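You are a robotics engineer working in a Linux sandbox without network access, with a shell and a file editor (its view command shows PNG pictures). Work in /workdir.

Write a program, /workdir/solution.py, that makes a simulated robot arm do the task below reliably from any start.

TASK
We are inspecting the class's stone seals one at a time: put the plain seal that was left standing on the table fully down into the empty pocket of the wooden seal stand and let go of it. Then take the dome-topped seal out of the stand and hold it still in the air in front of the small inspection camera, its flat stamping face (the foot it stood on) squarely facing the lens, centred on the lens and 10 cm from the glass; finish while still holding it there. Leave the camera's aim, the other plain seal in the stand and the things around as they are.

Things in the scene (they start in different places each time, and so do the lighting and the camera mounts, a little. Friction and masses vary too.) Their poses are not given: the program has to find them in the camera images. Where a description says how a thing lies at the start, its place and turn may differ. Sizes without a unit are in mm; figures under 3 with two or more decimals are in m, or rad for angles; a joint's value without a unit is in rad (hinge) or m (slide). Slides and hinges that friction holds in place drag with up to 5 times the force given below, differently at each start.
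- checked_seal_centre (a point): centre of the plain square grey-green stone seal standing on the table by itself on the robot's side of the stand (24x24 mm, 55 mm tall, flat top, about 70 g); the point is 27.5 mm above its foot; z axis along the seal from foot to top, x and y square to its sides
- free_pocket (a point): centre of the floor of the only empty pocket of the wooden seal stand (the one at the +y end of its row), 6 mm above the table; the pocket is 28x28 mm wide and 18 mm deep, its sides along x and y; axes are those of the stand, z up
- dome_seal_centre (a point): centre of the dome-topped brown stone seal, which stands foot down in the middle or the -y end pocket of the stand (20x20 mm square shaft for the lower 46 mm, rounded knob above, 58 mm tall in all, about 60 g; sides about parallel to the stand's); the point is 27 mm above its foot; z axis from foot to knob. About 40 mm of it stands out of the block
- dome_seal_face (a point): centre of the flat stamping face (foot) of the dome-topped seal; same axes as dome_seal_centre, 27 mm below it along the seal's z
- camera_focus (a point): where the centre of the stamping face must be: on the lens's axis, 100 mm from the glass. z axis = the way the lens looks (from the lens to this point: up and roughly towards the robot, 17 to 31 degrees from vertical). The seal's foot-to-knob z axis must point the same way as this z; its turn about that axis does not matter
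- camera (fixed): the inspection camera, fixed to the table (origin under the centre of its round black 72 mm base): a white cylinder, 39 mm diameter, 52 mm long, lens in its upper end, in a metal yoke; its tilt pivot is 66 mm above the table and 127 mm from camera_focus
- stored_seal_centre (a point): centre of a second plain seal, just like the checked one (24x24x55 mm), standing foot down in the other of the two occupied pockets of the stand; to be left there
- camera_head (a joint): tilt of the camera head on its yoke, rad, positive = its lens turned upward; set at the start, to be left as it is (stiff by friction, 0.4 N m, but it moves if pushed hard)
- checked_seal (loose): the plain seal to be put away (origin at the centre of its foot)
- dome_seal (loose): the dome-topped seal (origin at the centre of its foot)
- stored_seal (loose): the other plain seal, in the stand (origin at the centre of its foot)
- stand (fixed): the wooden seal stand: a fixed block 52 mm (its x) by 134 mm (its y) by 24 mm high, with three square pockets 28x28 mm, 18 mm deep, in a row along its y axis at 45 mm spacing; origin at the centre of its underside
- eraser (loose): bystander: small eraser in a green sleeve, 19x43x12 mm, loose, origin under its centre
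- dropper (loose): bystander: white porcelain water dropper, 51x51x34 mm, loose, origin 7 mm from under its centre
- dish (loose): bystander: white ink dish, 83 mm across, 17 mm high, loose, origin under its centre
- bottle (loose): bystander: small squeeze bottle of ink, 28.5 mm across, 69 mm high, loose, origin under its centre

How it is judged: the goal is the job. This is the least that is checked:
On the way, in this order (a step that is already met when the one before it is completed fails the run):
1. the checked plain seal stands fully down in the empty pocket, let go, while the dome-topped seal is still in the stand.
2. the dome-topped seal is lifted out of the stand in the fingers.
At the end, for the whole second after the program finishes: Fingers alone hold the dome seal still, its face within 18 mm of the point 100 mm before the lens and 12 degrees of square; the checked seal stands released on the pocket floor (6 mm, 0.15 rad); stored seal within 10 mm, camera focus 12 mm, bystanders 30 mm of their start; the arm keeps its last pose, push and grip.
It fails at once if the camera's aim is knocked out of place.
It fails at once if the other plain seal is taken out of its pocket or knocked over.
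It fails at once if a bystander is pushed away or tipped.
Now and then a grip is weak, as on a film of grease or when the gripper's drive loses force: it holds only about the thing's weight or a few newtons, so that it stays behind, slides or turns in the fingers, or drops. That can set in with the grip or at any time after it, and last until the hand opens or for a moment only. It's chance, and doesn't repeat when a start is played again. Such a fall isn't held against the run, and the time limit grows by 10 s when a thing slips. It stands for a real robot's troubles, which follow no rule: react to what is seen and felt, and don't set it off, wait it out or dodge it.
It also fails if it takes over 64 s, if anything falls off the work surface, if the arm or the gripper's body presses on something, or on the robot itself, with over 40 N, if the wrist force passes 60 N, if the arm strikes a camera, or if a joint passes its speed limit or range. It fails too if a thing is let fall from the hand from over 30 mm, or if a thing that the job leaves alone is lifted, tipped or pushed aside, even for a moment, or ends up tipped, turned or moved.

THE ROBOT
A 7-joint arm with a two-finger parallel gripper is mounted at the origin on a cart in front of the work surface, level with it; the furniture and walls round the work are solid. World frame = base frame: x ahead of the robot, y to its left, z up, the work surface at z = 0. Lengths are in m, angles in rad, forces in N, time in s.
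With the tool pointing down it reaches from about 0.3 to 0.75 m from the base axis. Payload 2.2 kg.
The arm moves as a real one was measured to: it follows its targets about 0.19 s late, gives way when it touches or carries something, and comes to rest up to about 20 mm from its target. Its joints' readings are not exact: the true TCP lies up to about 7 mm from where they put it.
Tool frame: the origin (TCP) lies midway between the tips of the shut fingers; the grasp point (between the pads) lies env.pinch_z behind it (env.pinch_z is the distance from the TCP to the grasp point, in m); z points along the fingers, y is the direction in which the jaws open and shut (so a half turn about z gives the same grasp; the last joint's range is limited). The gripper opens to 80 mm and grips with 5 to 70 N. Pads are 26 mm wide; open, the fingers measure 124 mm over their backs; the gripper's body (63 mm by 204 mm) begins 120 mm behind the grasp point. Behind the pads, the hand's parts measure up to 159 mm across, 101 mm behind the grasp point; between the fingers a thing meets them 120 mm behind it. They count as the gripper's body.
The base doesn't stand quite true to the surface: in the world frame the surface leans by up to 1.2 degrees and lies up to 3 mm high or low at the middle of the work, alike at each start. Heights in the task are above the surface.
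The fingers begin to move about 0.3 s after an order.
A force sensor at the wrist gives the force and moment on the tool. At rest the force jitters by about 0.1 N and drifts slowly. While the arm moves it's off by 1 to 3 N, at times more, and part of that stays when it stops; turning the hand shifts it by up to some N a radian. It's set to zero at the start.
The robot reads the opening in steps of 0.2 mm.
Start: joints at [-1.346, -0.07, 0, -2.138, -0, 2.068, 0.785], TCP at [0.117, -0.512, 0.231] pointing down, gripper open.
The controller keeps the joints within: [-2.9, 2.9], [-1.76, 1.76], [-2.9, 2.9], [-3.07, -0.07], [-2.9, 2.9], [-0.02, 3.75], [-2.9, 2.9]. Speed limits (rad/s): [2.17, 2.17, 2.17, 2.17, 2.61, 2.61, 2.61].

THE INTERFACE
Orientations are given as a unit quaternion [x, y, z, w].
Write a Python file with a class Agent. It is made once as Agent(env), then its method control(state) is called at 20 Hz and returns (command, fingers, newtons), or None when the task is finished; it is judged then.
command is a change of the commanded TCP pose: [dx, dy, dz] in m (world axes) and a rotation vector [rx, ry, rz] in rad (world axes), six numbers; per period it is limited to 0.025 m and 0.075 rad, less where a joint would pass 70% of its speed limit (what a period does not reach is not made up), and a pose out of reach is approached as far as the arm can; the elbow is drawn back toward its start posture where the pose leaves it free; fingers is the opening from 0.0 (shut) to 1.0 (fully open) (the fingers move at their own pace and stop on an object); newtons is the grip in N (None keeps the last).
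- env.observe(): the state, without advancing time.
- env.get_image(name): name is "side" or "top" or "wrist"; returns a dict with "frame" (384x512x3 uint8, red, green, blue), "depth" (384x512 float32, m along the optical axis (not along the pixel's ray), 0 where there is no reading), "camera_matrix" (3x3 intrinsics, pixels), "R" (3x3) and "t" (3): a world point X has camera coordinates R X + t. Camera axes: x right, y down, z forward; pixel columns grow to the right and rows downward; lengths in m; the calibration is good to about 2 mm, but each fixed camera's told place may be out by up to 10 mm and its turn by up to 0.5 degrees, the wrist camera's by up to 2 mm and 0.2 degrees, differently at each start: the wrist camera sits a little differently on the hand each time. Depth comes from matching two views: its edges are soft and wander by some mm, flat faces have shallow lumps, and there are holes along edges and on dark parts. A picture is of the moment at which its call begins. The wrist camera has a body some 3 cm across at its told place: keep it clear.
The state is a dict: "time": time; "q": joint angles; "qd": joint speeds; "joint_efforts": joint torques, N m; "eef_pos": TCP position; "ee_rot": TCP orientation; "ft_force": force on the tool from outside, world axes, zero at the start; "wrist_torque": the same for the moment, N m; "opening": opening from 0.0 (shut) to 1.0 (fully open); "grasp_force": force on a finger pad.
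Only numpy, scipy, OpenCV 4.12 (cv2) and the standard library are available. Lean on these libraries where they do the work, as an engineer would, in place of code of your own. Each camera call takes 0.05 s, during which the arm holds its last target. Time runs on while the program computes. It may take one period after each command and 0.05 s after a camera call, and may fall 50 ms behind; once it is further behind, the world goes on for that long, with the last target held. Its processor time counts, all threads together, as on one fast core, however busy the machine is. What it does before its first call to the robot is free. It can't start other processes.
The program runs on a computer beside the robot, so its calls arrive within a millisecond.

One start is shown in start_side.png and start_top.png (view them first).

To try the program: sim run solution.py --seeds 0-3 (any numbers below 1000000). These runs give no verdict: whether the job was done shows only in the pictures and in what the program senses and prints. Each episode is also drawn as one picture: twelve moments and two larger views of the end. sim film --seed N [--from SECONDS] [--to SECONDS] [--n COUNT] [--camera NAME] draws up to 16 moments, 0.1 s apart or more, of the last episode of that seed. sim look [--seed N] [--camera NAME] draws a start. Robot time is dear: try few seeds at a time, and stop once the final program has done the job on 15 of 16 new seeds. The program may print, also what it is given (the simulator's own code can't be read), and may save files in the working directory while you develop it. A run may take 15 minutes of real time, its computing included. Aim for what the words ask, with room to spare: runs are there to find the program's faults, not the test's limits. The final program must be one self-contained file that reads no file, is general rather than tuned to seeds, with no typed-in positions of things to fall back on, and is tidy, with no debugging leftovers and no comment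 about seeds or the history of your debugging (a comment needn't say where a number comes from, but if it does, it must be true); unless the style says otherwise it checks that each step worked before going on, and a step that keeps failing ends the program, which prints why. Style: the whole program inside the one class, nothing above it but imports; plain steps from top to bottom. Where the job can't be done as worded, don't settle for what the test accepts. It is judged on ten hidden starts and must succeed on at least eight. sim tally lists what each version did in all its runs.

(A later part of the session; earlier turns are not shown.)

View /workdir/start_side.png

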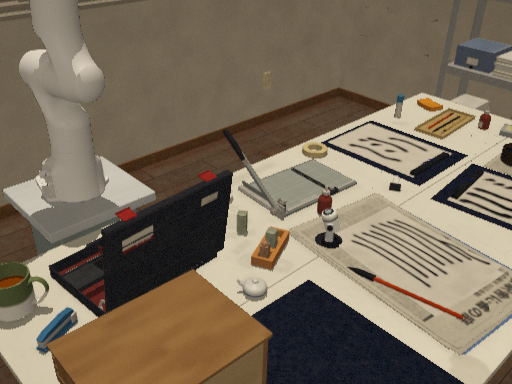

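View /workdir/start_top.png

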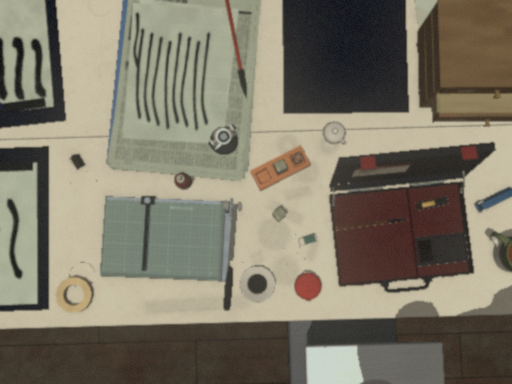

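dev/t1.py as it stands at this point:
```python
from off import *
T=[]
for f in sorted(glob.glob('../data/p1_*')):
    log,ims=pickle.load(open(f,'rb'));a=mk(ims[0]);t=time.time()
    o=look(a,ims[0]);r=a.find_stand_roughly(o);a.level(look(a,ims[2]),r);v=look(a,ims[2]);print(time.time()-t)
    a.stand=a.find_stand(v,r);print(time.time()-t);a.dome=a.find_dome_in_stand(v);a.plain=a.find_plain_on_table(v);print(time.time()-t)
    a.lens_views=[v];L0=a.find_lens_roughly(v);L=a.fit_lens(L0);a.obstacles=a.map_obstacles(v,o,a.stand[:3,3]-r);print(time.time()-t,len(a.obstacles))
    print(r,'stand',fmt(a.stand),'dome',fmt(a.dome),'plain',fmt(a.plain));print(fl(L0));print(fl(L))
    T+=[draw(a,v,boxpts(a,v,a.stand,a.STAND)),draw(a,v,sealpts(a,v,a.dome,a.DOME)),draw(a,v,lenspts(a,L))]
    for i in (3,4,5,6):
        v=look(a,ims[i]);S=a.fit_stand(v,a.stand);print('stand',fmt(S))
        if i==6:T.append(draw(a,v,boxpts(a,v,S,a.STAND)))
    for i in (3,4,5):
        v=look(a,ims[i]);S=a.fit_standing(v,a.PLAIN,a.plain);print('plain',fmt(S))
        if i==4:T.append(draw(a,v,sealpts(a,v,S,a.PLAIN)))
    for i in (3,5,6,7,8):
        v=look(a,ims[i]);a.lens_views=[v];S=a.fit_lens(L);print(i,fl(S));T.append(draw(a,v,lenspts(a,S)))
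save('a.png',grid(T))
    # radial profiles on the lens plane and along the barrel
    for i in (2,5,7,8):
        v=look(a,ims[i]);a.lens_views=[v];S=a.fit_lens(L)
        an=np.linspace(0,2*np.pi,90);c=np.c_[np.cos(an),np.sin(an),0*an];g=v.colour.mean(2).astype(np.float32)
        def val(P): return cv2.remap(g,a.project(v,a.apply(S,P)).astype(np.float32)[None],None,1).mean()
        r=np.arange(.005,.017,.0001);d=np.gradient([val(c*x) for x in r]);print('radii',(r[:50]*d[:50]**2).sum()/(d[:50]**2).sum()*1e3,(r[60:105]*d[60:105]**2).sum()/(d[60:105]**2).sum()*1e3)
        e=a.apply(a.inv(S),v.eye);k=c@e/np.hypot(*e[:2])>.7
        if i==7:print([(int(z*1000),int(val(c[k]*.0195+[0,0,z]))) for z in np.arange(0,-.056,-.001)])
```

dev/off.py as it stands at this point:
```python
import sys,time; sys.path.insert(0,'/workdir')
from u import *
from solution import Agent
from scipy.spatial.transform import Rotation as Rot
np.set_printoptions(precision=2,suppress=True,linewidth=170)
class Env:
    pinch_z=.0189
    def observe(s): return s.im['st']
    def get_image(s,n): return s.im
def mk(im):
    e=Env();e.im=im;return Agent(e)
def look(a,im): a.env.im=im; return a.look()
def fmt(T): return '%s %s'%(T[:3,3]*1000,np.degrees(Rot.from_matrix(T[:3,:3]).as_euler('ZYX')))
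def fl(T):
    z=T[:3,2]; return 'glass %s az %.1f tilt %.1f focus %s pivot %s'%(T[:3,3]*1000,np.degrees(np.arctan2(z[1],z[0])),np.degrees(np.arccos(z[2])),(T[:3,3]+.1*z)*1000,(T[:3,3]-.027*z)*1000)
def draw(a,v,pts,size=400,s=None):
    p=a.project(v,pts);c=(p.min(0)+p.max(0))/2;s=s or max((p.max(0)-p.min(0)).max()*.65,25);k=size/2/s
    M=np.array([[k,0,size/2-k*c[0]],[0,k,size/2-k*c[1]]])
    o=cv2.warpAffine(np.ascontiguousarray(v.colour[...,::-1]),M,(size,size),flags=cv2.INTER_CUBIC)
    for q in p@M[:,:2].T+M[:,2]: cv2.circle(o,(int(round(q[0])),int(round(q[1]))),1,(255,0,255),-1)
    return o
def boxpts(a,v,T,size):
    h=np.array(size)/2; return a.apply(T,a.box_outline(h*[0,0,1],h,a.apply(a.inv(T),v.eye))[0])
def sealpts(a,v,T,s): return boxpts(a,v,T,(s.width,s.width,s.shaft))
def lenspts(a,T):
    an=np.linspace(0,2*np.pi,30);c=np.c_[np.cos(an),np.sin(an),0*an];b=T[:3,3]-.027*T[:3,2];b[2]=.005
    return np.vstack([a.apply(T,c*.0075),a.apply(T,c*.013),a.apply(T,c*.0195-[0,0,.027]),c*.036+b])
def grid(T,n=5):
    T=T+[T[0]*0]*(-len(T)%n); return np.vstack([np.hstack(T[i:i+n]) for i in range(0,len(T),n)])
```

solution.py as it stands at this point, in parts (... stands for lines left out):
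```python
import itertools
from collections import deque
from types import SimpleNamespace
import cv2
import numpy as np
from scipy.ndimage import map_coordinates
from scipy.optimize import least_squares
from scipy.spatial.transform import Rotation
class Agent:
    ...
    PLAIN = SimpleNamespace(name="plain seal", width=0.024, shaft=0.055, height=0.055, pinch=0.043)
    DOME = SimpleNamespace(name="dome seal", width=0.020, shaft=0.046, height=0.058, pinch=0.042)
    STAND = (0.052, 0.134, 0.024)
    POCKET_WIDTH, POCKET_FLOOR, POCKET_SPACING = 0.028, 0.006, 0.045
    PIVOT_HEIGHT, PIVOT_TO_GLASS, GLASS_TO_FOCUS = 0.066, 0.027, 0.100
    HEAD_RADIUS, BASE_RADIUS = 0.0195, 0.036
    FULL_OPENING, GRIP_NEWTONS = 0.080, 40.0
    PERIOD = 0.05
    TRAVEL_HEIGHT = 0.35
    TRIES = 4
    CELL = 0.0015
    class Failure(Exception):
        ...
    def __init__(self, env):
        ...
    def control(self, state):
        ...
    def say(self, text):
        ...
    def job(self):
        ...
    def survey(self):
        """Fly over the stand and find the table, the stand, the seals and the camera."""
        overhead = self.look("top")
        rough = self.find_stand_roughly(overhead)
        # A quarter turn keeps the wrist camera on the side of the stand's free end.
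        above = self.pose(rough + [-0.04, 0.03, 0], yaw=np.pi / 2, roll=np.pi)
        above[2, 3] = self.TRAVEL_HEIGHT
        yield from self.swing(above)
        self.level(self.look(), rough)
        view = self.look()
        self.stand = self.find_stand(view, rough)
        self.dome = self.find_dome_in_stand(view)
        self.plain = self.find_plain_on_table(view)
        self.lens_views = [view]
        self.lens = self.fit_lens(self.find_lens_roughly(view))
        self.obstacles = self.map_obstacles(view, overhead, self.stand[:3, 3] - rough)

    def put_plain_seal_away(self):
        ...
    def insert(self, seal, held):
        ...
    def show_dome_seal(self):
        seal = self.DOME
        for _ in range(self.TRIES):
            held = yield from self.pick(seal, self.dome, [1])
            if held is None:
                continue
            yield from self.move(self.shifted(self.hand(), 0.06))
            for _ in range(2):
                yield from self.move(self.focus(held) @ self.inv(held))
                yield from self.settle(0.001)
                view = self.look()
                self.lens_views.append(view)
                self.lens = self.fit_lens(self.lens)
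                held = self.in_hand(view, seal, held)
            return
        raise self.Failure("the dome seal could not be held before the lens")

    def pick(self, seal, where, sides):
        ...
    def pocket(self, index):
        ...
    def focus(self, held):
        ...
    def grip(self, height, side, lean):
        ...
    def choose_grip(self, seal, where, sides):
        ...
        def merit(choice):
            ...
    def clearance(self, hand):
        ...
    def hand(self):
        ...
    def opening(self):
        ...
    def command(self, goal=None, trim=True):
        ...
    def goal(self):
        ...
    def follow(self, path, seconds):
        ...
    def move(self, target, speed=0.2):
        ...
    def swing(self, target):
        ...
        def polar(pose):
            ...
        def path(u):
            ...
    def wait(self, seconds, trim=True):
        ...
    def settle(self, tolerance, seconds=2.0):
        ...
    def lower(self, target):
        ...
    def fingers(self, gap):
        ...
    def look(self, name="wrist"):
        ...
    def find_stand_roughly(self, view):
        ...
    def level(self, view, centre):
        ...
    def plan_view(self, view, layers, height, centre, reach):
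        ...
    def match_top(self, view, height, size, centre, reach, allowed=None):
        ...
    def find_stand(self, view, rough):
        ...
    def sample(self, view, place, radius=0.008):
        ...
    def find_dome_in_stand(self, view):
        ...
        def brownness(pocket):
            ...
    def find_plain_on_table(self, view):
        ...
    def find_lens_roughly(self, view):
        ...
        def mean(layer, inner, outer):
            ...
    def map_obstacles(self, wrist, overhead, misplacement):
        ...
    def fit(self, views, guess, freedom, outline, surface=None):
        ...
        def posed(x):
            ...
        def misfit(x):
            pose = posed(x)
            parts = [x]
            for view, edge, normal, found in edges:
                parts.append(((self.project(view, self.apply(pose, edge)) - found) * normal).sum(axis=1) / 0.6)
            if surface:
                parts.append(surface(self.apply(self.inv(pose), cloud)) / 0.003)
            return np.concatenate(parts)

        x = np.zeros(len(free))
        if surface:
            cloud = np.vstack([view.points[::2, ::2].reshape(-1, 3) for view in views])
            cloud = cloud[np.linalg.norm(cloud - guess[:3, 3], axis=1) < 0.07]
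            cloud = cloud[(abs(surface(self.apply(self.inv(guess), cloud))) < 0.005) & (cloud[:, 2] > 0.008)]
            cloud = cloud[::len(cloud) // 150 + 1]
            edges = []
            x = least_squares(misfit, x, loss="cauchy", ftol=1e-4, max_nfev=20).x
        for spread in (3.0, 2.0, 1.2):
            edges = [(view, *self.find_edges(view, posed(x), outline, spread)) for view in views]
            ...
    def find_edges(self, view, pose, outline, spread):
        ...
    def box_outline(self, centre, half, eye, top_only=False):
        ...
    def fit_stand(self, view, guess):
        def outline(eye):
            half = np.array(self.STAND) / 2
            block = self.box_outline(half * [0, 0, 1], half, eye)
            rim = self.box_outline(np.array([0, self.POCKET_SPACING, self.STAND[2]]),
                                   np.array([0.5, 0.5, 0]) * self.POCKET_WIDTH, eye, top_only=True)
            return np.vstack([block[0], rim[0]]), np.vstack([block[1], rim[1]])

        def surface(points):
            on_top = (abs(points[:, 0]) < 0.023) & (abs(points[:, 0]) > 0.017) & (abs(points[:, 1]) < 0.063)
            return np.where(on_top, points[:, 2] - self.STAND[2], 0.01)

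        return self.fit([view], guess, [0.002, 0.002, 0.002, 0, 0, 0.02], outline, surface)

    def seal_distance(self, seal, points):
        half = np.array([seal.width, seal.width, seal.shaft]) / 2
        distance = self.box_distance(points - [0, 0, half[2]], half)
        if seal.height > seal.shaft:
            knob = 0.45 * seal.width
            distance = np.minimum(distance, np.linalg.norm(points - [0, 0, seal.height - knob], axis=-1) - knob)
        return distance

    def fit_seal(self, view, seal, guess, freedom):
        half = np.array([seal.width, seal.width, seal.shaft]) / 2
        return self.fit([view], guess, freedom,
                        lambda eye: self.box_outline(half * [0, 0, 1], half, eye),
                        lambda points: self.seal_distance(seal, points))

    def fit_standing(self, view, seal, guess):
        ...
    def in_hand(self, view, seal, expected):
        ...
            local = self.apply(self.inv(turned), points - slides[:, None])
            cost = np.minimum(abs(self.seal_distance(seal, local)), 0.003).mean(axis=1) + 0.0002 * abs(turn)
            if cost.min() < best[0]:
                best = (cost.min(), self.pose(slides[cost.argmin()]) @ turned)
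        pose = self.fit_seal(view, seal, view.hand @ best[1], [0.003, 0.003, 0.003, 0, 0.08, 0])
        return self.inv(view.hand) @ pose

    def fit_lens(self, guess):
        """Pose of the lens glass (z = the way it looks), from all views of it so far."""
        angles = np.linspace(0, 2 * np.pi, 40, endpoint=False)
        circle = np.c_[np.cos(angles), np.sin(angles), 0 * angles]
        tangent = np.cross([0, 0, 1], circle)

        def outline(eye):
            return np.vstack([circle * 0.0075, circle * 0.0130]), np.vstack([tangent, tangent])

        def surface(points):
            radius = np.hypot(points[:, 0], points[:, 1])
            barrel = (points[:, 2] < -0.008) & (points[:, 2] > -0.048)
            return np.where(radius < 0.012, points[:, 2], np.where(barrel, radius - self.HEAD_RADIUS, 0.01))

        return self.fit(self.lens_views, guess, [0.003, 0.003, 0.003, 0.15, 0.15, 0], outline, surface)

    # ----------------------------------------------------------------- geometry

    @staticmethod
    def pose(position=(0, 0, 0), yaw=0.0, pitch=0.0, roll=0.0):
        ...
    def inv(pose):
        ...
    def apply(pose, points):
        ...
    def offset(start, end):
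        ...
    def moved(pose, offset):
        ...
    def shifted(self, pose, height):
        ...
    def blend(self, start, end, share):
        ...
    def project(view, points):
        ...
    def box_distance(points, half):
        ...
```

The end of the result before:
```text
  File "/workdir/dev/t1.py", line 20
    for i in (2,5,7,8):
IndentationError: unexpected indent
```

```bash
cd /workdir/dev; sed -i "/^save(/d" t1.py; echo "save('a.png',grid(T))" >> t1.py; python3 t1.py
```

```text
0.06334829330444336
0.34927988052368164
0.7034587860107422
0.9691855907440186 2069
[0.58 0.2  0.  ] stand [586.86 183.91   0.32] [-7.87  0.    0.  ] dome [581.16 138.48   2.98] [-5.46  0.    0.  ] plain [495.75 212.4   -0.61] [39.89  0.    0.  ]
glass [650.31 305.4   89.36] az -151.0 tilt 29.7 focus [606.95 281.4  176.21] pivot [662.02 311.88  65.91]
glass [650.03 306.11  89.09] az -152.0 tilt 29.4 focus [606.73 283.05 176.24] pivot [661.72 312.34  65.57]
stand [587.5  184.59  -0.27] [-7.93  0.    0.  ]
stand [587.83 185.91  -1.16] [-7.75  0.    0.  ]
stand [588.26 184.98   0.14] [-7.94  0.    0.  ]
stand [586.45 185.98  -0.44] [-7.65  0.    0.  ]
plain [496.38 213.46  -0.92] [36.55  0.    0.  ]
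plain [496.52 214.56  -1.56] [42.89  0.    0.  ]
plain [496.7  214.37  -0.33] [47.65  0.    0.  ]
3 glass [650.39 307.9   89.07] az -156.7 tilt 26.8 focus [608.91 290.07 178.29] pivot [661.59 312.72  64.98]
5 glass [650.06 306.16  89.07] az -151.8 tilt 29.5 focus [606.72 282.9  176.14] pivot [661.76 312.44  65.56]
6 glass [651.3  309.23  89.9 ] az -155.5 tilt 24.6 focus [613.47 291.99 180.84] pivot [661.51 313.89  65.34]
7 glass [652.48 308.83  91.77] az -152.3 tilt 23.5 focus [617.26 290.3  183.52] pivot [661.99 313.83  67.  ]
8 glass [650.95 309.22  89.57] az -155.6 tilt 24.5 focus [613.14 292.09 180.55] pivot [661.15 313.84  65.  ]
radii 7.9419070230514635 13.331838250490518
radii 7.04783624439307 12.248925098083014
radii 7.886437423137316 13.116866113092788
[(0, 201), (-1, 200), (-2, 198), (-3, 192), (-4, 180), (-5, 164), (-6, 154), (-7, 152), (-8, 153), (-9, 153), (-10, 147), (-11, 129), (-12, 103), (-13, 86), (-14, 83), (-15, 83), (-16, 83), (-17, 92), (-18, 113), (-19, 136), (-20, 148), (-21, 150), (-22, 150), (-23, 150), (-24, 150), (-25, 150), (-26, 150), (-27, 150), (-28, 149), (-29, 148), (-30, 147), (-31, 145), (-32, 143), (-33, 142), (-34, 141), (-35, 141), (-36, 141), (-37, 141), (-38, 141), (-39, 142), (-40, 142), (-41, 142), (-42, 141), (-43, 141), (-44, 141), (-45, 141), (-46, 141), (-47, 140), (-48, 137), (-49, 127), (-50, 104), (-51, 75), (-52, 57), (-53, 52), (-54, 52), (-55, 53)]
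radii 7.864847435320469 13.20424677421142
0.04261517524719238
0.317063570022583
0.6298003196716309
0.8464868068695068 1817
[0.49 0.19 0.  ] stand [491.34 180.6   -0.15] [1.88 0.   0.  ] dome [491.85 179.73   1.91] [2.44 0.   0.  ] plain [398.86 243.56  -0.13] [17.95  0.    0.  ]
glass [670.79 308.57  90.34] az -158.0 tilt 27.8 focus [627.52 291.06 178.77] pivot [682.47 313.3   66.46]
glass [670.81 308.59  90.29] az -158.0 tilt 27.8 focus [627.52 291.06 178.72] pivot [682.5  313.32  66.42]
stand [492.16 182.52   0.26] [2.16 0.   0.  ]
stand [492.49 183.8    0.15] [2.14 0.   0.  ]
stand [492.61 182.8    0.81] [2.36 0.   0.  ]
stand [492.71 183.27   0.58] [2.21 0.   0.  ]
plain [400.22 244.91   0.08] [10.89  0.    0.  ]
plain [400.32 245.88  -0.21] [12.91  0.    0.  ]
plain [399.7  245.37   0.46] [18.63  0.    0.  ]
3 glass [670.72 312.33  90.98] az -161.1 tilt 28.4 focus [625.79 296.96 178.98] pivot [682.85 316.48  67.21]
5 glass [671.06 311.47  91.01] az -167.1 tilt 28.7 focus [624.29 300.77 178.76] pivot [683.68 314.36  67.32]
6 glass [671.72 309.38  90.96] az -151.8 tilt 29.8 focus [627.96 285.88 177.75] pivot [683.54 315.73  67.53]
7 glass [672.25 310.59  93.98] az -163.7 tilt 25.0 focus [631.72 298.74 184.63] pivot [683.19 313.79  69.51]
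8 glass [671.08 310.97  92.33] az -163.6 tilt 24.3 focus [631.57 299.36 183.46] pivot [681.75 314.11  67.73]
radii 8.00445057230333 13.297042308027045
radii 7.972747898154219 13.303960890669646
radii 7.963510972892638 13.187742890263852
[(0, 224), (-1, 224), (-2, 223), (-3, 219), (-4, 209), (-5, 194), (-6, 184), (-7, 183), (-8, 185), (-9, 185), (-10, 175), (-11, 143), (-12, 103), (-13, 85), (-14, 84), (-15, 84), (-16, 84), (-17, 93), (-18, 124), (-19, 161), (-20, 182), (-21, 186), (-22, 185), (-23, 184), (-24, 184), (-25, 184), (-26, 184), (-27, 184), (-28, 184), (-29, 184), (-30, 184), (-31, 183), (-32, 183), (-33, 183), (-34, 184), (-35, 184), (-36, 183), (-37, 183), (-38, 183), (-39, 183), (-40, 183), (-41, 183), (-42, 183), (-43, 183), (-44, 183), (-45, 184), (-46, 184), (-47, 185), (-48, 186), (-49, 179), (-50, 148), (-51, 93), (-52, 43), (-53, 22), (-54, 22), (-55, 24)]
radii 7.968033156962919 13.305806079993639
```

```bash
cd /workdir; python3 - <<'E'
s=open('solution.py').read()
s=s.replace('x = least_squares(misfit, x, loss="cauchy", ftol=1e-4, max_nfev=20).x','x = improved(x)')
s=s.replace('''            return np.concatenate(parts)

''','''            errors = np.concatenate(parts)
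            return np.sign(errors) * np.sqrt(np.log1p(errors ** 2))

        def improved(x):
            return x + least_squares(lambda step: misfit(x + step), 0 * x, ftol=1e-3, max_nfev=12).x

''')
s=s.replace('''            return np.vstack([circle * 0.0075, circle * 0.0130]), np.vstack([tangent, tangent])
''','''            # Both rims of the dark ring, then the barrel's grey band and its rear end.
            near = circle @ eye > self.HEAD_RADIUS + 0.15 * np.linalg.norm(eye)
            rings = [circle * 0.0080, circle * 0.0133]
            rings += [circle[near] * self.HEAD_RADIUS - [0, 0, depth] for depth in (0.0113, 0.0183, 0.0505)]
            return np.vstack(rings), np.vstack([tangent] * 2 + [tangent[near]] * 3)
''')
open('solution.py','w').write(s)
E
cd dev; sed -i 's/if i==7:print/if 0:print/' t1.py; python3 t1.py
```

View /workdir/pics/a.png

```text
0.0724325180053711
0.3439807891845703
0.6852750778198242
0.9345550537109375 2089
[0.58 0.2  0.  ] stand [586.88 184.17   0.27] [-7.98  0.    0.  ] dome [580.95 138.72   4.  ] [-4.36  0.    0.  ] plain [495.75 212.4   -0.61] [39.9  0.   0. ]
glass [650.31 305.4   89.36] az -151.0 tilt 29.7 focus [606.95 281.4  176.21] pivot [662.02 311.88  65.91]
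glass [649.98 306.1   89.04] az -154.8 tilt 27.2 focus [608.6  286.64 177.97] pivot [661.15 311.35  65.03]
stand [587.52 184.61  -0.34] [-7.89  0.    0.  ]
stand [587.78 186.01  -1.31] [-7.94  0.    0.  ]
stand [588.24 184.91  -0.18] [-8.01  0.    0.  ]
stand [586.55 185.96  -0.41] [-7.75  0.    0.  ]
plain [496.39 213.46  -0.91] [36.42  0.    0.  ]
plain [496.38 214.53  -1.56] [42.04  0.    0.  ]
plain [496.69 214.37  -0.33] [47.66  0.    0.  ]
3 glass [650.69 307.76  88.52] az -152.5 tilt 26.4 focus [611.25 287.22 178.09] pivot [661.34 313.31  64.34]
5 glass [651.45 308.27  89.26] az -153.3 tilt 26.4 focus [611.76 288.35 178.86] pivot [662.17 313.64  65.07]
6 glass [651.46 309.02  89.3 ] az -152.7 tilt 25.8 focus [612.74 289.07 179.32] pivot [661.92 314.41  65.  ]
7 glass [652.44 308.6   91.38] az -153.3 tilt 23.9 focus [616.22 290.38 182.79] pivot [662.21 313.52  66.7 ]
8 glass [651.03 309.08  89.24] az -153.3 tilt 25.8 focus [612.15 289.54 179.28] pivot [661.53 314.36  64.93]
radii 7.940440370058557 13.327912170109162
radii 7.901475178568651 13.326036244289105
radii 7.90666154101243 13.158919847502947
radii 7.9150025199908844 13.276945909659409
0.05449175834655762
0.370866060256958
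0.8037636280059814
1.0901439189910889 1816
[0.49 0.19 0.  ] stand [491.33 180.67  -0.14] [1.89 0.   0.  ] dome [491.85 179.73   1.92] [2.53 0.   0.  ] plain [398.85 243.56  -0.13] [17.96  0.    0.  ]
glass [670.79 308.57  90.34] az -158.0 tilt 27.8 focus [627.52 291.06 178.77] pivot [682.47 313.3   66.46]
glass [670.73 308.63  89.72] az -157.6 tilt 29.6 focus [625.12 289.86 176.71] pivot [683.05 313.69  66.23]
stand [492.27 182.48   0.12] [2.19 0.   0.  ]
stand [492.49 183.78   0.14] [2.14 0.   0.  ]
stand [492.6  182.8    0.82] [2.33 0.   0.  ]
stand [492.71 183.25   0.55] [2.23 0.   0.  ]
plain [400.25 244.92   0.08] [10.78  0.    0.  ]
plain [400.34 245.87  -0.22] [13.07  0.    0.  ]
plain [399.72 245.37   0.43] [18.56  0.    0.  ]
3 glass [669.56 311.39  91.7 ] az -162.3 tilt 29.4 focus [622.74 296.47 178.79] pivot [682.21 315.42  68.18]
5 glass [671.13 311.33  90.84] az -160.4 tilt 29.3 focus [624.99 294.89 178.03] pivot [683.58 315.77  67.3 ]
6 glass [671.18 309.15  90.73] az -154.2 tilt 30.8 focus [625.11 286.88 176.65] pivot [683.62 315.16  67.53]
7 glass [672.18 310.34  93.59] az -162.5 tilt 25.5 focus [631.11 297.42 183.85] pivot [683.27 313.83  69.22]
8 glass [671.14 310.83  92.03] az -160.5 tilt 26.5 focus [629.09 295.92 181.53] pivot [682.49 314.86  67.87]
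radii 8.01866718090173 13.345447343647038
radii 8.022507279487877 13.385343497784447
radii 8.00642866152733 13.275277635627077
radii 8.038115361166263 13.40541572028322
```

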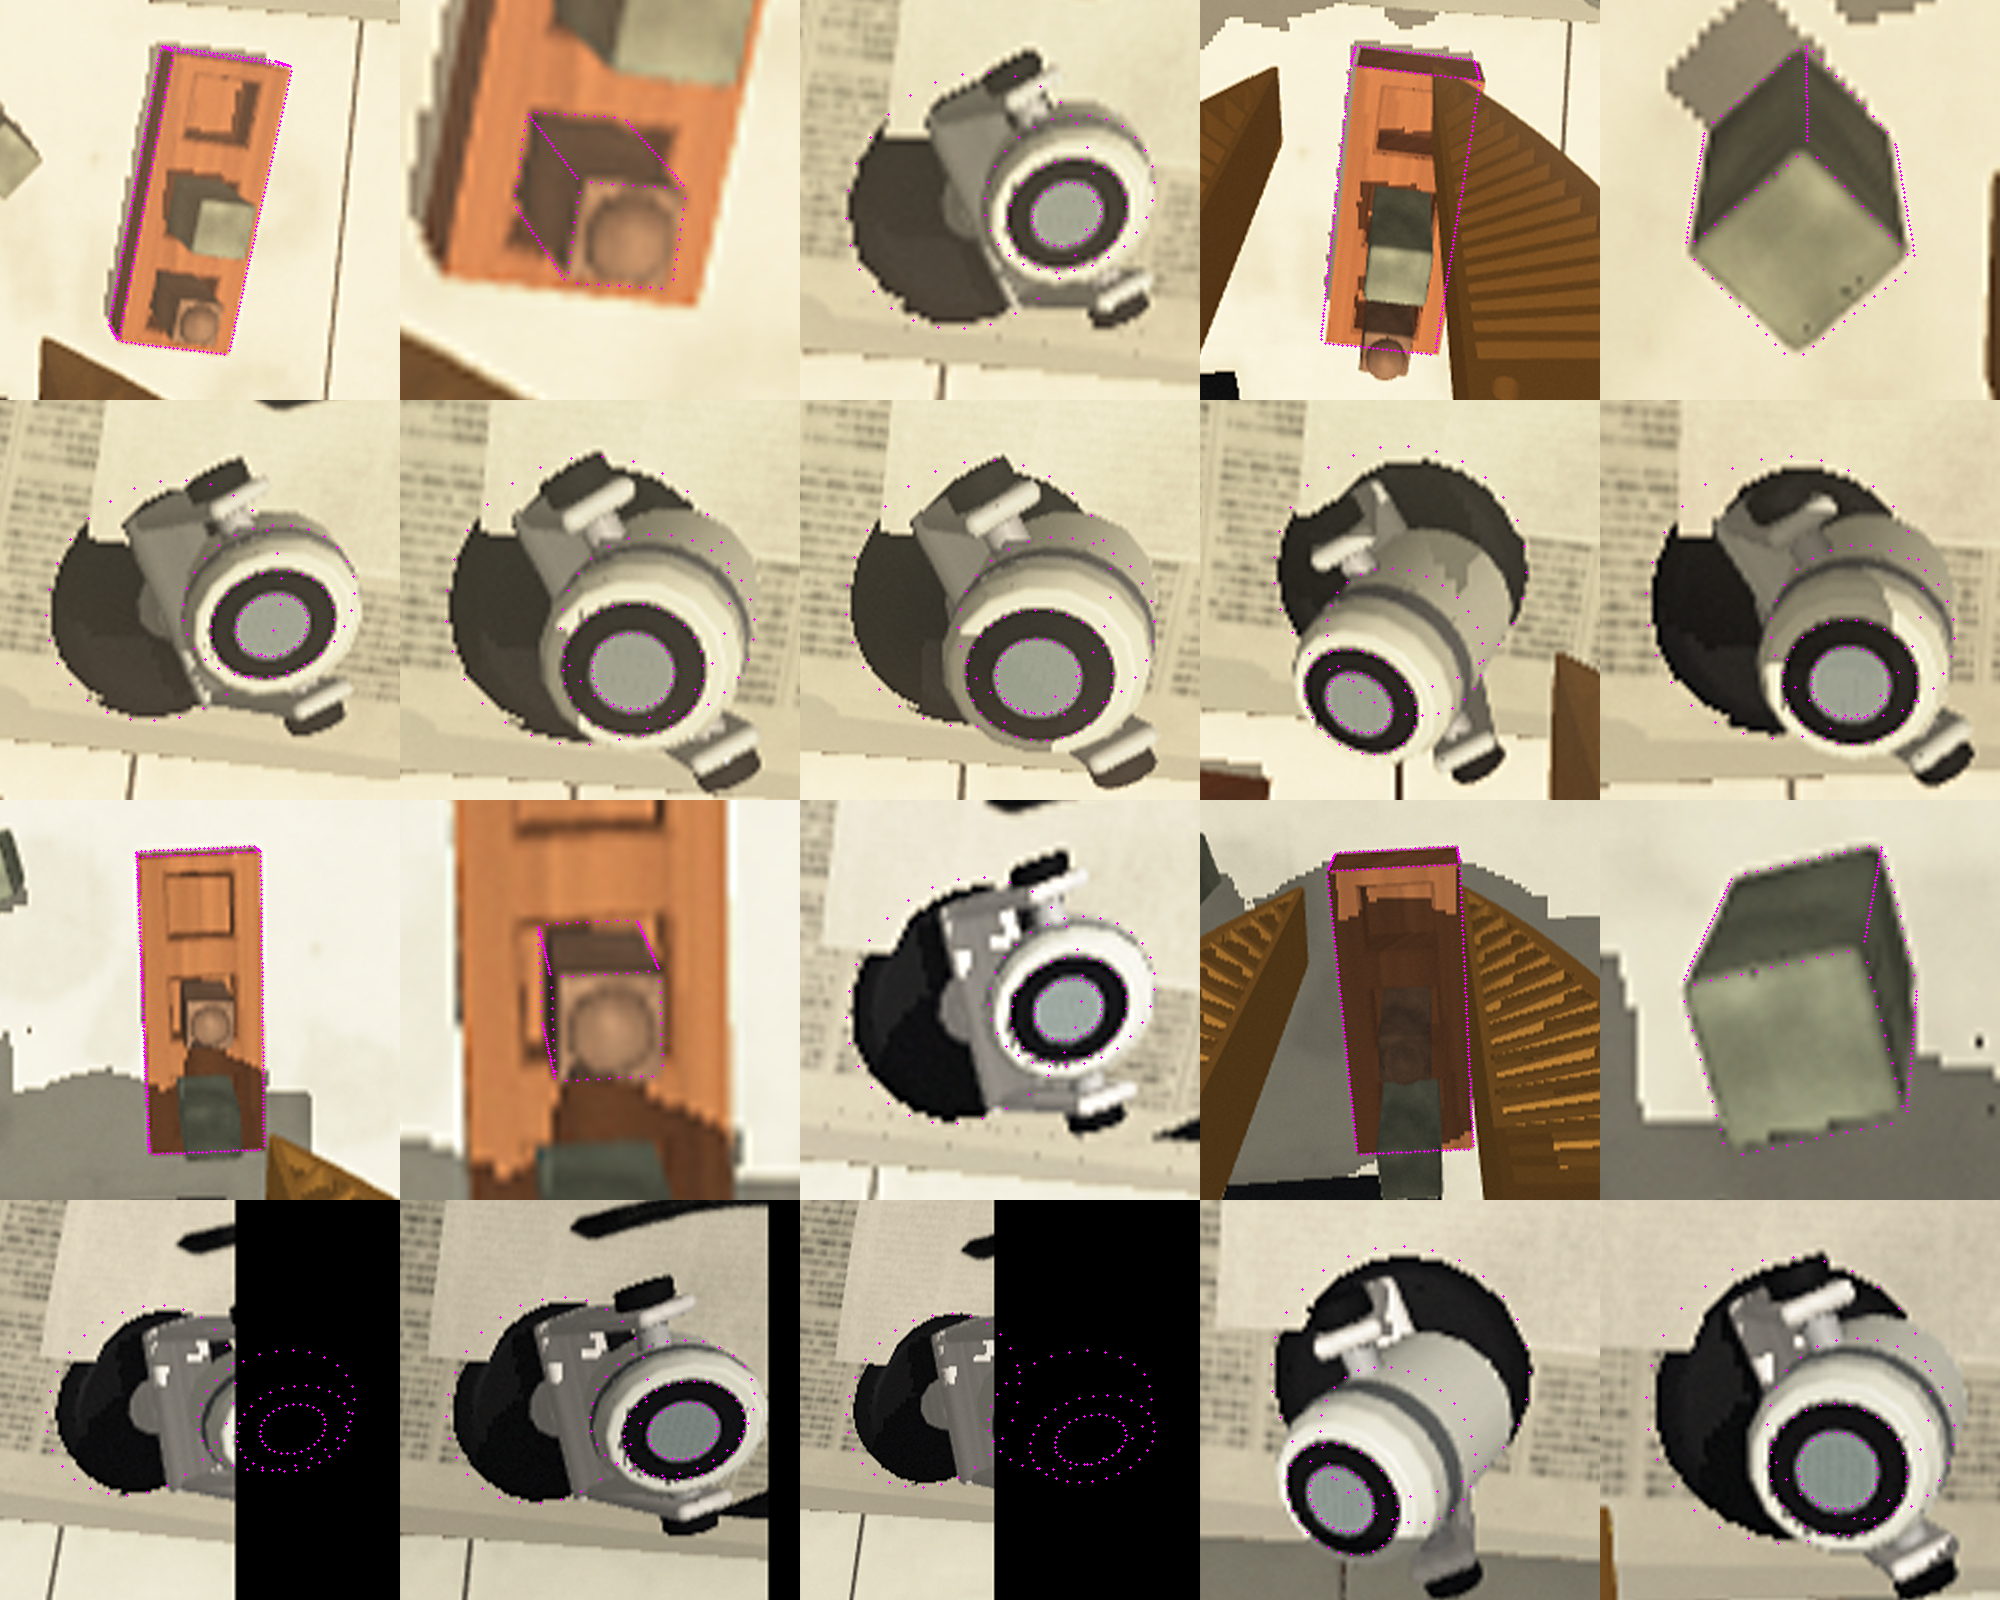

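```bash
cd /workdir/dev; cat > t2.py <<'E'
from off import *
from types import SimpleNamespace as N
T=[]
for f in sorted(glob.glob('../data/p1_*')):
    log,ims=pickle.load(open(f,'rb'));a=mk(ims[0])
    o=look(a,ims[0]);r=a.find_stand_roughly(o);a.level(look(a,ims[2]),r);v=look(a,ims[2])
    a.stand=a.find_stand(v,r);a.plain=a.find_plain_on_table(v)
    for w in (.024,.023,.022):
      s=N(width=w,shaft=.055,height=.055)
      for i in (2,3,4,5):
        v=look(a,ims[i]);S=a.fit_standing(v,s,a.plain);print(w,i,fmt(S))
        if w==.023:T.append(draw(a,v,sealpts(a,v,S,s),500))
save('a.png',grid(T,4))
E
python3 t2.py
```

View /workdir/pics/a.png

```text
0.024 2 [495.76 212.38  -0.64] [39.86  0.    0.  ]
0.024 3 [496.39 213.46  -0.91] [36.42  0.    0.  ]
0.024 4 [496.38 214.53  -1.56] [42.04  0.    0.  ]
0.024 5 [496.69 214.37  -0.33] [47.66  0.    0.  ]
0.023 2 [495.67 212.75  -0.39] [41.01  0.    0.  ]
0.023 3 [496.05 213.78  -0.67] [42.74  0.    0.  ]
0.023 4 [496.22 215.1   -1.22] [43.56  0.    0.  ]
0.023 5 [496.95 214.78   0.08] [45.49  0.    0.  ]
0.022 2 [495.83 213.37  -0.3 ] [41.33  0.    0.  ]
0.022 3 [496.1  214.59  -0.39] [42.72  0.    0.  ]
0.022 4 [496.29 216.    -0.43] [42.96  0.    0.  ]
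0.022 5 [497.3  215.19   0.29] [42.66  0.    0.  ]
0.024 2 [398.84 243.56  -0.15] [17.98  0.    0.  ]
0.024 3 [400.25 244.92   0.08] [10.78  0.    0.  ]
0.024 4 [400.34 245.87  -0.22] [13.07  0.    0.  ]
0.024 5 [399.72 245.37   0.43] [18.56  0.    0.  ]
0.023 2 [399.04 243.73   0.24] [17.42  0.    0.  ]
0.023 3 [400.27 245.41   0.55] [12.78  0.    0.  ]
0.023 4 [400.43 246.76   0.13] [13.36  0.    0.  ]
0.023 5 [400.19 245.62   0.85] [14.34  0.    0.  ]
0.022 2 [399.25 244.26   0.42] [16.62  0.    0.  ]
0.022 3 [400.57 246.04   0.68] [14.21  0.    0.  ]
0.022 4 [400.68 247.37   0.64] [13.63  0.    0.  ]
0.022 5 [400.67 246.21   1.31] [12.19  0.    0.  ]
```

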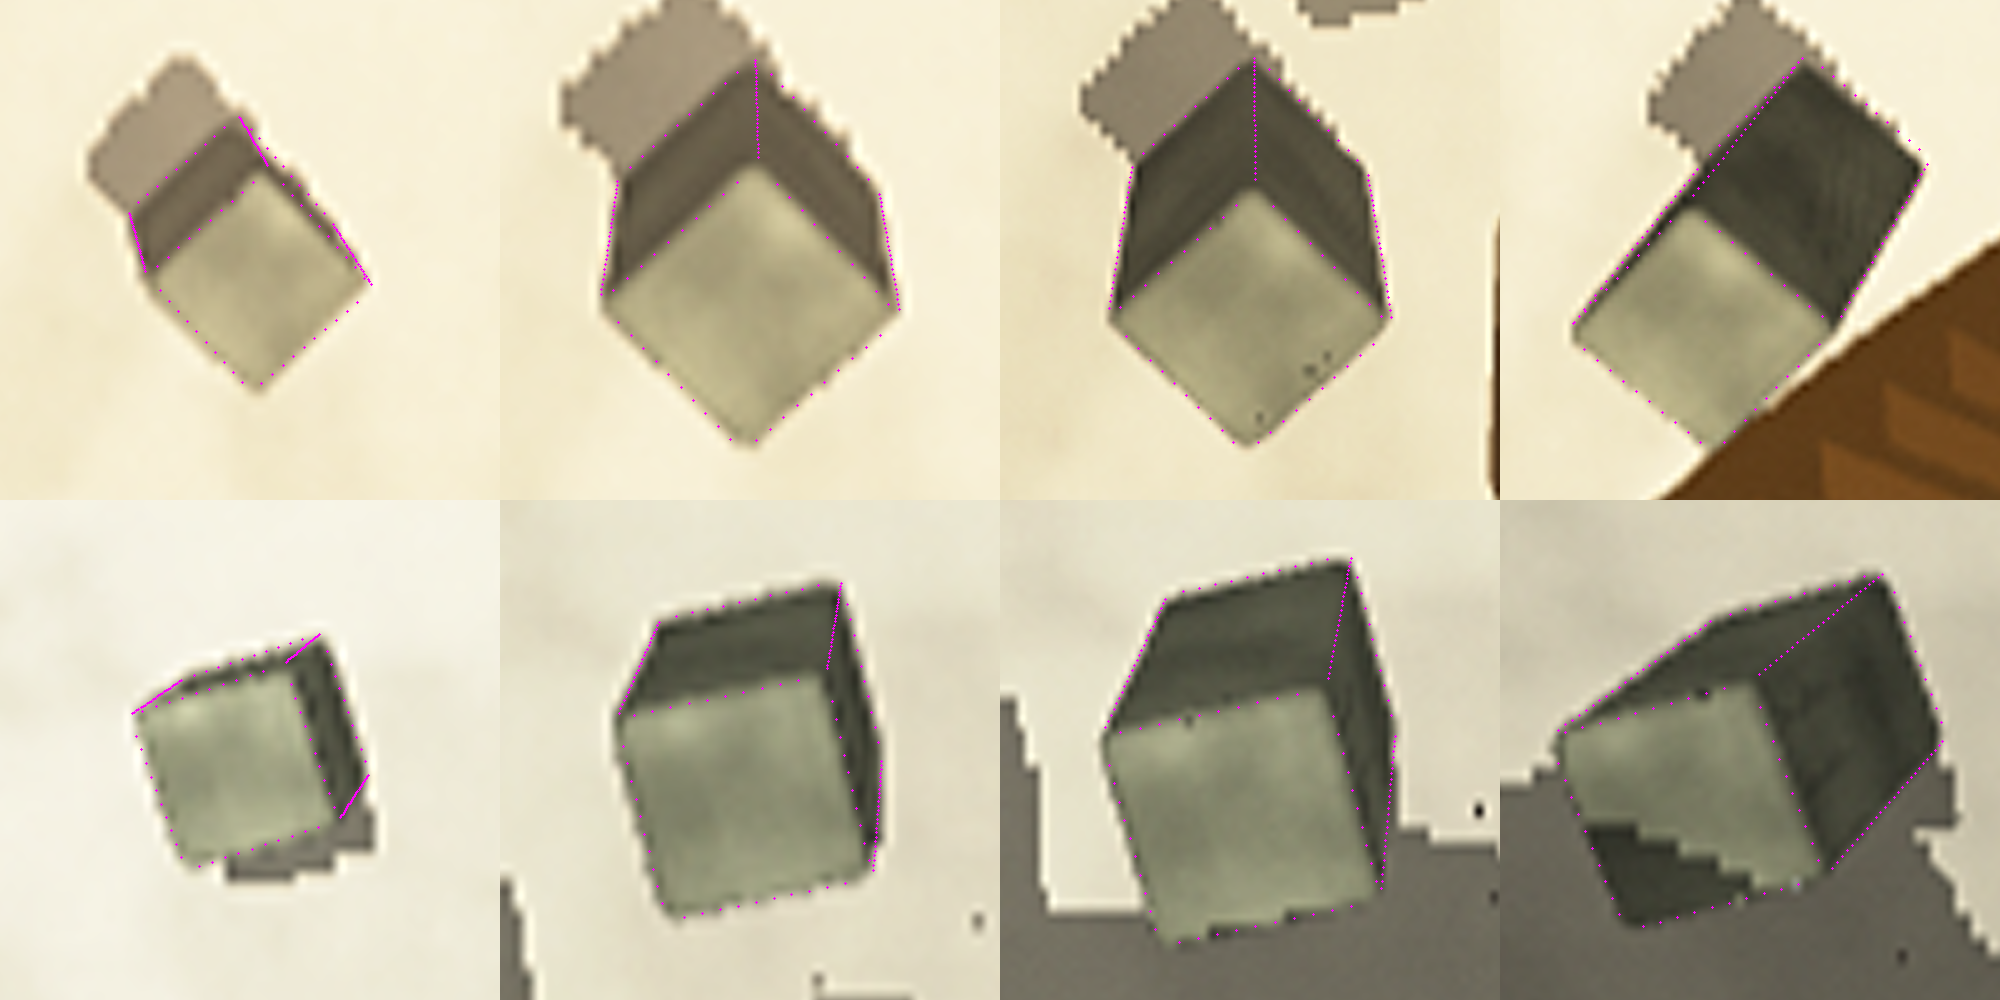

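```bash
cd /workdir; python3 - <<'E'
s=open('solution.py').read()
s=s.replace('''        half = np.array([seal.width, seal.width, seal.shaft]) / 2
        return self.fit([view]''','''        # Bevelled edges make the outline a little narrower than the seal.
        half = np.array([seal.width - 0.0014, seal.width - 0.0014, seal.shaft]) / 2
        return self.fit([view]''')
s=s.replace('''                self.lens_views.append(view)
                self.lens = self.fit_lens(self.lens)
''','''                self.lens = self.fit_lens(view, self.lens)
''').replace('''        self.lens_views = [view]
        self.lens = self.fit_lens(self''','''        self.lens = self.fit_lens(view, self''').replace("def fit_lens(self, guess)","def fit_lens(self, view, guess)").replace("self.fit(self.lens_views,","self.fit([view],")
open('solution.py','w').write(s)
E
cat > dev/wrap.py <<'E'

import pickle, os
Base = Agent
class Rec:
    def __init__(s, env, a): s.env=env; s.pinch_z=env.pinch_z; s.ims=[]; s.a=a
    def observe(s): return s.env.observe()
    def get_image(s, n):
        im=s.env.get_image(n); s.ims.append(dict(im,st=s.a.state,name=n)); return im
def fmt(T): return 'None' if T is None else '%s %s'%((T[:3,3]*1000).round(1),np.degrees(Rotation.from_matrix(T[:3,:3]).as_euler('ZYX')).round(1))
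class Agent(Base):
    def __init__(s, env):
        np.set_printoptions(precision=2,suppress=True,linewidth=170)
        s.log=[]; s.ev=[]; super().__init__(Rec(env,s))
    def control(s, st):
        try: c=super().control(st)
        except Exception:
            import traceback; print(traceback.format_exc()); c=None
        s.log.append((st,s.goals[-1].copy(),s.trim.copy(),s.gap))
        if c is None:
            n='/workdir/data/r_%d.pkl'%int(abs(s.env.ims[0]['t'][0])*1e6); print(n)
            pickle.dump((s.log,s.env.ims,s.ev,s.table),open(n,'wb'))
        return c
    def note(s,k,T,txt=None): s.ev.append((k,len(s.env.ims)-1,T)); s.say(k+' '+(txt or fmt(T)))
    def in_hand(s,view,seal,e):
        r=super().in_hand(view,seal,e); s.note('held '+seal.name,None if r is None else view.hand@r,'%s open %.1f F %.1f'%(fmt(None if r is None else s.pose(roll=np.pi)@r),s.opening()*1000,s.state['grasp_force'])); return r
    def fit_stand(s,*a): r=super().fit_stand(*a); s.note('stand',r); return r
    def fit_standing(s,v,seal,*a): r=super().fit_standing(v,seal,*a); s.note('standing '+seal.name,r); return r
    def fit_lens(s,*a):
        T=super().fit_lens(*a); z=T[:3,2]
        s.note('lens',T,'az %.1f tilt %.1f focus %s'%(np.degrees(np.arctan2(z[1],z[0])),np.degrees(np.arccos(z[2])),(T[:3,3]+.1*z)*1000)); return T
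    def settle(s,*a,**k):
        t=s.state['time']; r=yield from super().settle(*a,**k); e=s.offset(s.goal(),s.hand()); s.say('  settled in %.2f %s %s'%(s.state['time']-t,e[:3]*1000,np.degrees(e[3:]))); return r
    def choose_grip(s,seal,where,*a):
        g=super().choose_grip(seal,where,*a); s.say('grip %s room %.0f'%(fmt(where@g),1000*s.clearance(where@g))); return g
E
cat > dev/go.sh <<'E'
cd /workdir; cat solution.py dev/wrap.py $2 > dev/logged.py; sim run dev/logged.py --seeds $1
E
bash dev/go.sh 0-2
```

```text
seed 0: ran (38.35 s, 0.25 s of it while the program computed)
  peaks (forces smoothed over 0.04 s; joint_speed as a share of its limit): {'wrist_N': 5.83, 'joint_speed': 0.4}
  printed:
      4.0 s  stand [491.4 179.9  -0.1] [1.9 0.  0. ]
      4.0 s  standing dome seal [491.6 180.3   1. ] [0.3 0.  0. ]
      4.0 s  standing plain seal [398.9 243.   -0.2] [15.9  0.   0. ]
      4.0 s  lens az -166.4 tilt 26.1 focus [627.75 297.41 179.82]
      4.0 s  grip [398.9 243.   23.9] [105.9   0.  180. ] room 50
      6.8 s    settled in 0.85 [ 2.45 -0.92 -0.8 ] [ 0.03 -0.46  0.75]
      6.8 s  standing plain seal [401.1 247.4   0.2] [13.3  0.   0. ]
      9.6 s    settled in 2.00 [ 0.84 -1.49  1.48] [-0.23 -0.57 -0.03]
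     11.2 s  held plain seal None open 4.7 F 0.0
     11.2 s  grip [398.9 243.   23.9] [105.9   0.  180. ] room 50
     11.8 s    settled in 0.30 [ 1.24 -0.56  3.04] [-0.09 -0.17 -0.11]
     11.8 s  standing plain seal [401.9 247.3   0.4] [11.1  0.   0. ]
     14.6 s    settled in 1.95 [ 0.51  0.15 -0.6 ] [ 0.   -0.19 -0.07]
     16.2 s  held plain seal [  0.9  -1.8 -23.1] [-90.   -1.2  -0. ] open 21.5 F 40.0
     19.1 s    settled in 0.65 [ 0.4   0.95 -1.04] [-0.03  0.05  0.42]
     19.1 s  held plain seal [  0.9  -1.7 -23.1] [-90.    0.4  -0. ] open 21.5 F 40.0
     19.1 s  stand [489.8 179.9  -0. ] [2.1 0.  0. ]
     21.4 s    settled in 2.00 [-0.26  1.52  1.15] [ 0.44 -0.24 -0.07]
     22.2 s  held plain seal [  1.1  -1.4 -22.8] [-90.    0.7  -0. ] open 21.5 F 40.0
     22.2 s  foot [-3.67 -1.06 19.32]
     23.8 s  grip [491.6 180.3  24.1] [ 90.3   0.  180. ] room 53
     26.8 s    settled in 0.50 [ 0.15 -1.95  1.14] [ 0.1   0.14 -0.27]
     26.8 s  standing dome seal [493.1 182.5   1.9] [-5.5  0.   0. ]
     29.3 s    settled in 1.75 [ 0.45 -0.27 -0.21] [-0.06  0.06 -0.28]
     30.9 s  held dome seal [ -0.7  -0.3 -21.9] [-90.    2.4  -0. ] open 17.0 F 40.0
     34.6 s    settled in 2.00 [4.66 1.48 3.09] [ 0.13 -0.65 -0.24]
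     34.6 s  lens az -161.5 tilt 27.2 focus [627.1  295.86 180.97]
     34.6 s  held dome seal [ -0.   -1.3 -20.3] [-90.  -1.  -0.] open 17.0 F 40.0
     37.0 s    settled in 2.00 [-0.87  0.56 -0.81] [0.07 0.16 0.13]
     37.0 s  lens az -161.4 tilt 27.5 focus [626.6  295.74 180.58]
     37.0 s  held dome seal [ -0.3  -1.8 -20.3] [-90.   -2.1  -0. ] open 17.0 F 40.0
     37.0 s  done
    /workdir/data/r_253826.pkl
seed 1: ran (33.1 s, 0.25 s of it while the program computed)
  peaks (forces smoothed over 0.04 s; joint_speed as a share of its limit): {'wrist_N': 4.05, 'joint_speed': 0.39}
  printed:
      4.0 s  stand [587.4 181.7  -1. ] [-7.5  0.   0. ]
      4.0 s  standing dome seal [580.8 137.8   2.4] [-1.3  0.   0. ]
      4.0 s  standing plain seal [496.1 211.6  -0.1] [46.  0.  0.]
      4.0 s  lens az -137.7 tilt 24.3 focus [620.69 276.91 179.93]
      4.0 s  grip [496.1 211.6  24. ] [136.   0. 180.] room 66
      6.3 s    settled in 0.45 [ 2.69  1.07 -0.66] [-0.18  0.37  0.46]
      6.3 s  standing plain seal [497.9 214.6  -1.4] [42.  0.  0.]
      9.2 s    settled in 2.00 [ 0.79  0.76 -2.28] [-0.04  0.17 -0.27]
     10.8 s  held plain seal [  1.5   0.1 -23.4] [-90.   -0.2  -0. ] open 23.4 F 5.9
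     14.1 s    settled in 2.00 [ 4.3  -0.52  1.34] [-0.37 -0.36  0.12]
     14.1 s  held plain seal [  1.6  -0.1 -23.6] [-90.   -0.5  -0. ] open 23.4 F 5.9
     14.1 s  stand [586.1 181.   -1.6] [-7.4  0.   0. ]
     16.4 s    settled in 2.00 [-1.14 -0.43 -0.64] [-0.06  0.   -0.25]
     17.1 s  held plain seal [  1.8   0.3 -21.4] [-90.    0.7  -0. ] open 21.5 F 40.0
     17.1 s  foot [-0.83 -0.65 18.63]
     18.6 s  grip [580.7 133.3  26.1] [ 88.7  13.8 180. ] room 46
     21.4 s    settled in 0.50 [-0.72 -0.63  0.13] [ 0.37  0.03 -0.24]
     21.4 s  standing dome seal [581.4 140.9   2.1] [-7.2  0.   0. ]
     24.2 s    settled in 2.00 [ 1.36  1.62 -1.48] [ 0.33 -0.09 -0.17]
     25.8 s  held dome seal [  8.2   0.4 -20.6] [-89.8   1.   13.8] open 17.0 F 40.0
     29.4 s    settled in 2.00 [-3.54 -0.59 -0.6 ] [ 0.28  0.12 -0.39]
     29.4 s  lens az -151.2 tilt 25.3 focus [613.35 287.28 179.27]
     29.4 s  held dome seal [  8.1   0.2 -19.4] [-89.7   1.1  13.8] open 17.0 F 40.0
     31.8 s    settled in 2.00 [1.66 0.76 1.22] [ 0.02 -0.49 -0.14]
     31.8 s  lens az -150.9 tilt 24.9 focus [614.03 287.9  179.88]
     31.8 s  held dome seal [  7.9   0.2 -19.5] [-89.7   1.   13.8] open 17.0 F 40.0
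     31.8 s  done
    /workdir/data/r_249662.pkl
seed 2: ran (31.92 s, 0.23 s of it while the program computed)
  peaks (forces smoothed over 0.04 s; joint_speed as a share of its limit): {'wrist_N': 5.34, 'joint_speed': 0.4}
  printed:
      4.0 s  stand [525.4 183.5   0.5] [-20.3   0.    0. ]
      4.0 s  standing dome seal [510.4 141.2   2.5] [-20.7   0.    0. ]
      4.0 s  standing plain seal [449.9 185.3  -0.4] [33.4  0.   0. ]
      4.0 s  lens az -157.3 tilt 22.4 focus [633.26 301.32 183.74]
      4.0 s  grip [449.9 185.3  23.7] [123.4   0.  180. ] room 84
      6.8 s    settled in 0.90 [ 1.24 -1.15 -3.3 ] [-0.17 -0.22  0.67]
      6.8 s  standing plain seal [451.8 190.3   0.8] [30.8  0.   0. ]
      8.3 s    settled in 0.75 [ 1.46 -0.06 -0.1 ] [-0.12 -0.47 -0.2 ]
      9.9 s  held plain seal [  1.8  -1.9 -22.3] [-90.   -1.4  -0. ] open 21.7 F 40.0
     13.2 s    settled in 2.00 [ 4.4  -0.    1.92] [-0.14 -0.24  0.41]
     13.2 s  held plain seal [  2.   -1.4 -22.3] [-90.    0.6  -0. ] open 21.7 F 40.0
     13.2 s  stand [526.5 183.9   1.3] [-20.5   0.    0. ]
     15.0 s    settled in 1.50 [ 0.16 -0.21  0.39] [ 0.33 -0.23  0.13]
     15.9 s  held plain seal [  1.9  -0.1 -22.2] [-90.   2.  -0.] open 21.7 F 40.0
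     15.9 s  foot [-2.38 -1.25 19.05]
     17.4 s  grip [508.8 137.   26.2] [ 69.3  13.8 180. ] room 40
     20.4 s    settled in 0.50 [-2.37  0.12  0.21] [ 0.25  0.01 -0.3 ]
     20.4 s  standing dome seal [508.6 143.8   4.8] [-22.9   0.    0. ]
     22.8 s    settled in 1.65 [-0.66  0.16 -0.92] [-0.03 -0.03 -0.07]
     24.4 s  held dome seal [ 11.2  -1.  -19.7] [-89.9   0.5  13.8] open 17.6 F 40.0
     28.2 s    settled in 2.00 [3.64 0.67 2.07] [-0.07 -0.64 -0.29]
     28.2 s  lens az -163.9 tilt 23.8 focus [627.99 307.24 184.88]
     28.2 s  held dome seal [ 11.1  -1.7 -20. ] [-90.1  -0.5  13.8] open 17.6 F 40.0
     30.6 s    settled in 2.00 [-0.69 -1.43  1.01] [-0.26 -0.13 -0.21]
     30.6 s  lens az -163.6 tilt 23.2 focus [629.13 307.43 185.52]
     30.6 s  held dome seal [ 11.   -1.8 -20.2] [-90.1  -0.6  13.8] open 17.6 F 40.0
     30.6 s  done
    /workdir/data/r_257309.pkl
seed 0 drawn, picture: /workdir/pics/film_13_0.png
seed 1 drawn, picture: /workdir/pics/film_13_1.png
seed 2 drawn, picture: /workdir/pics/film_13_2.png
3 run
```

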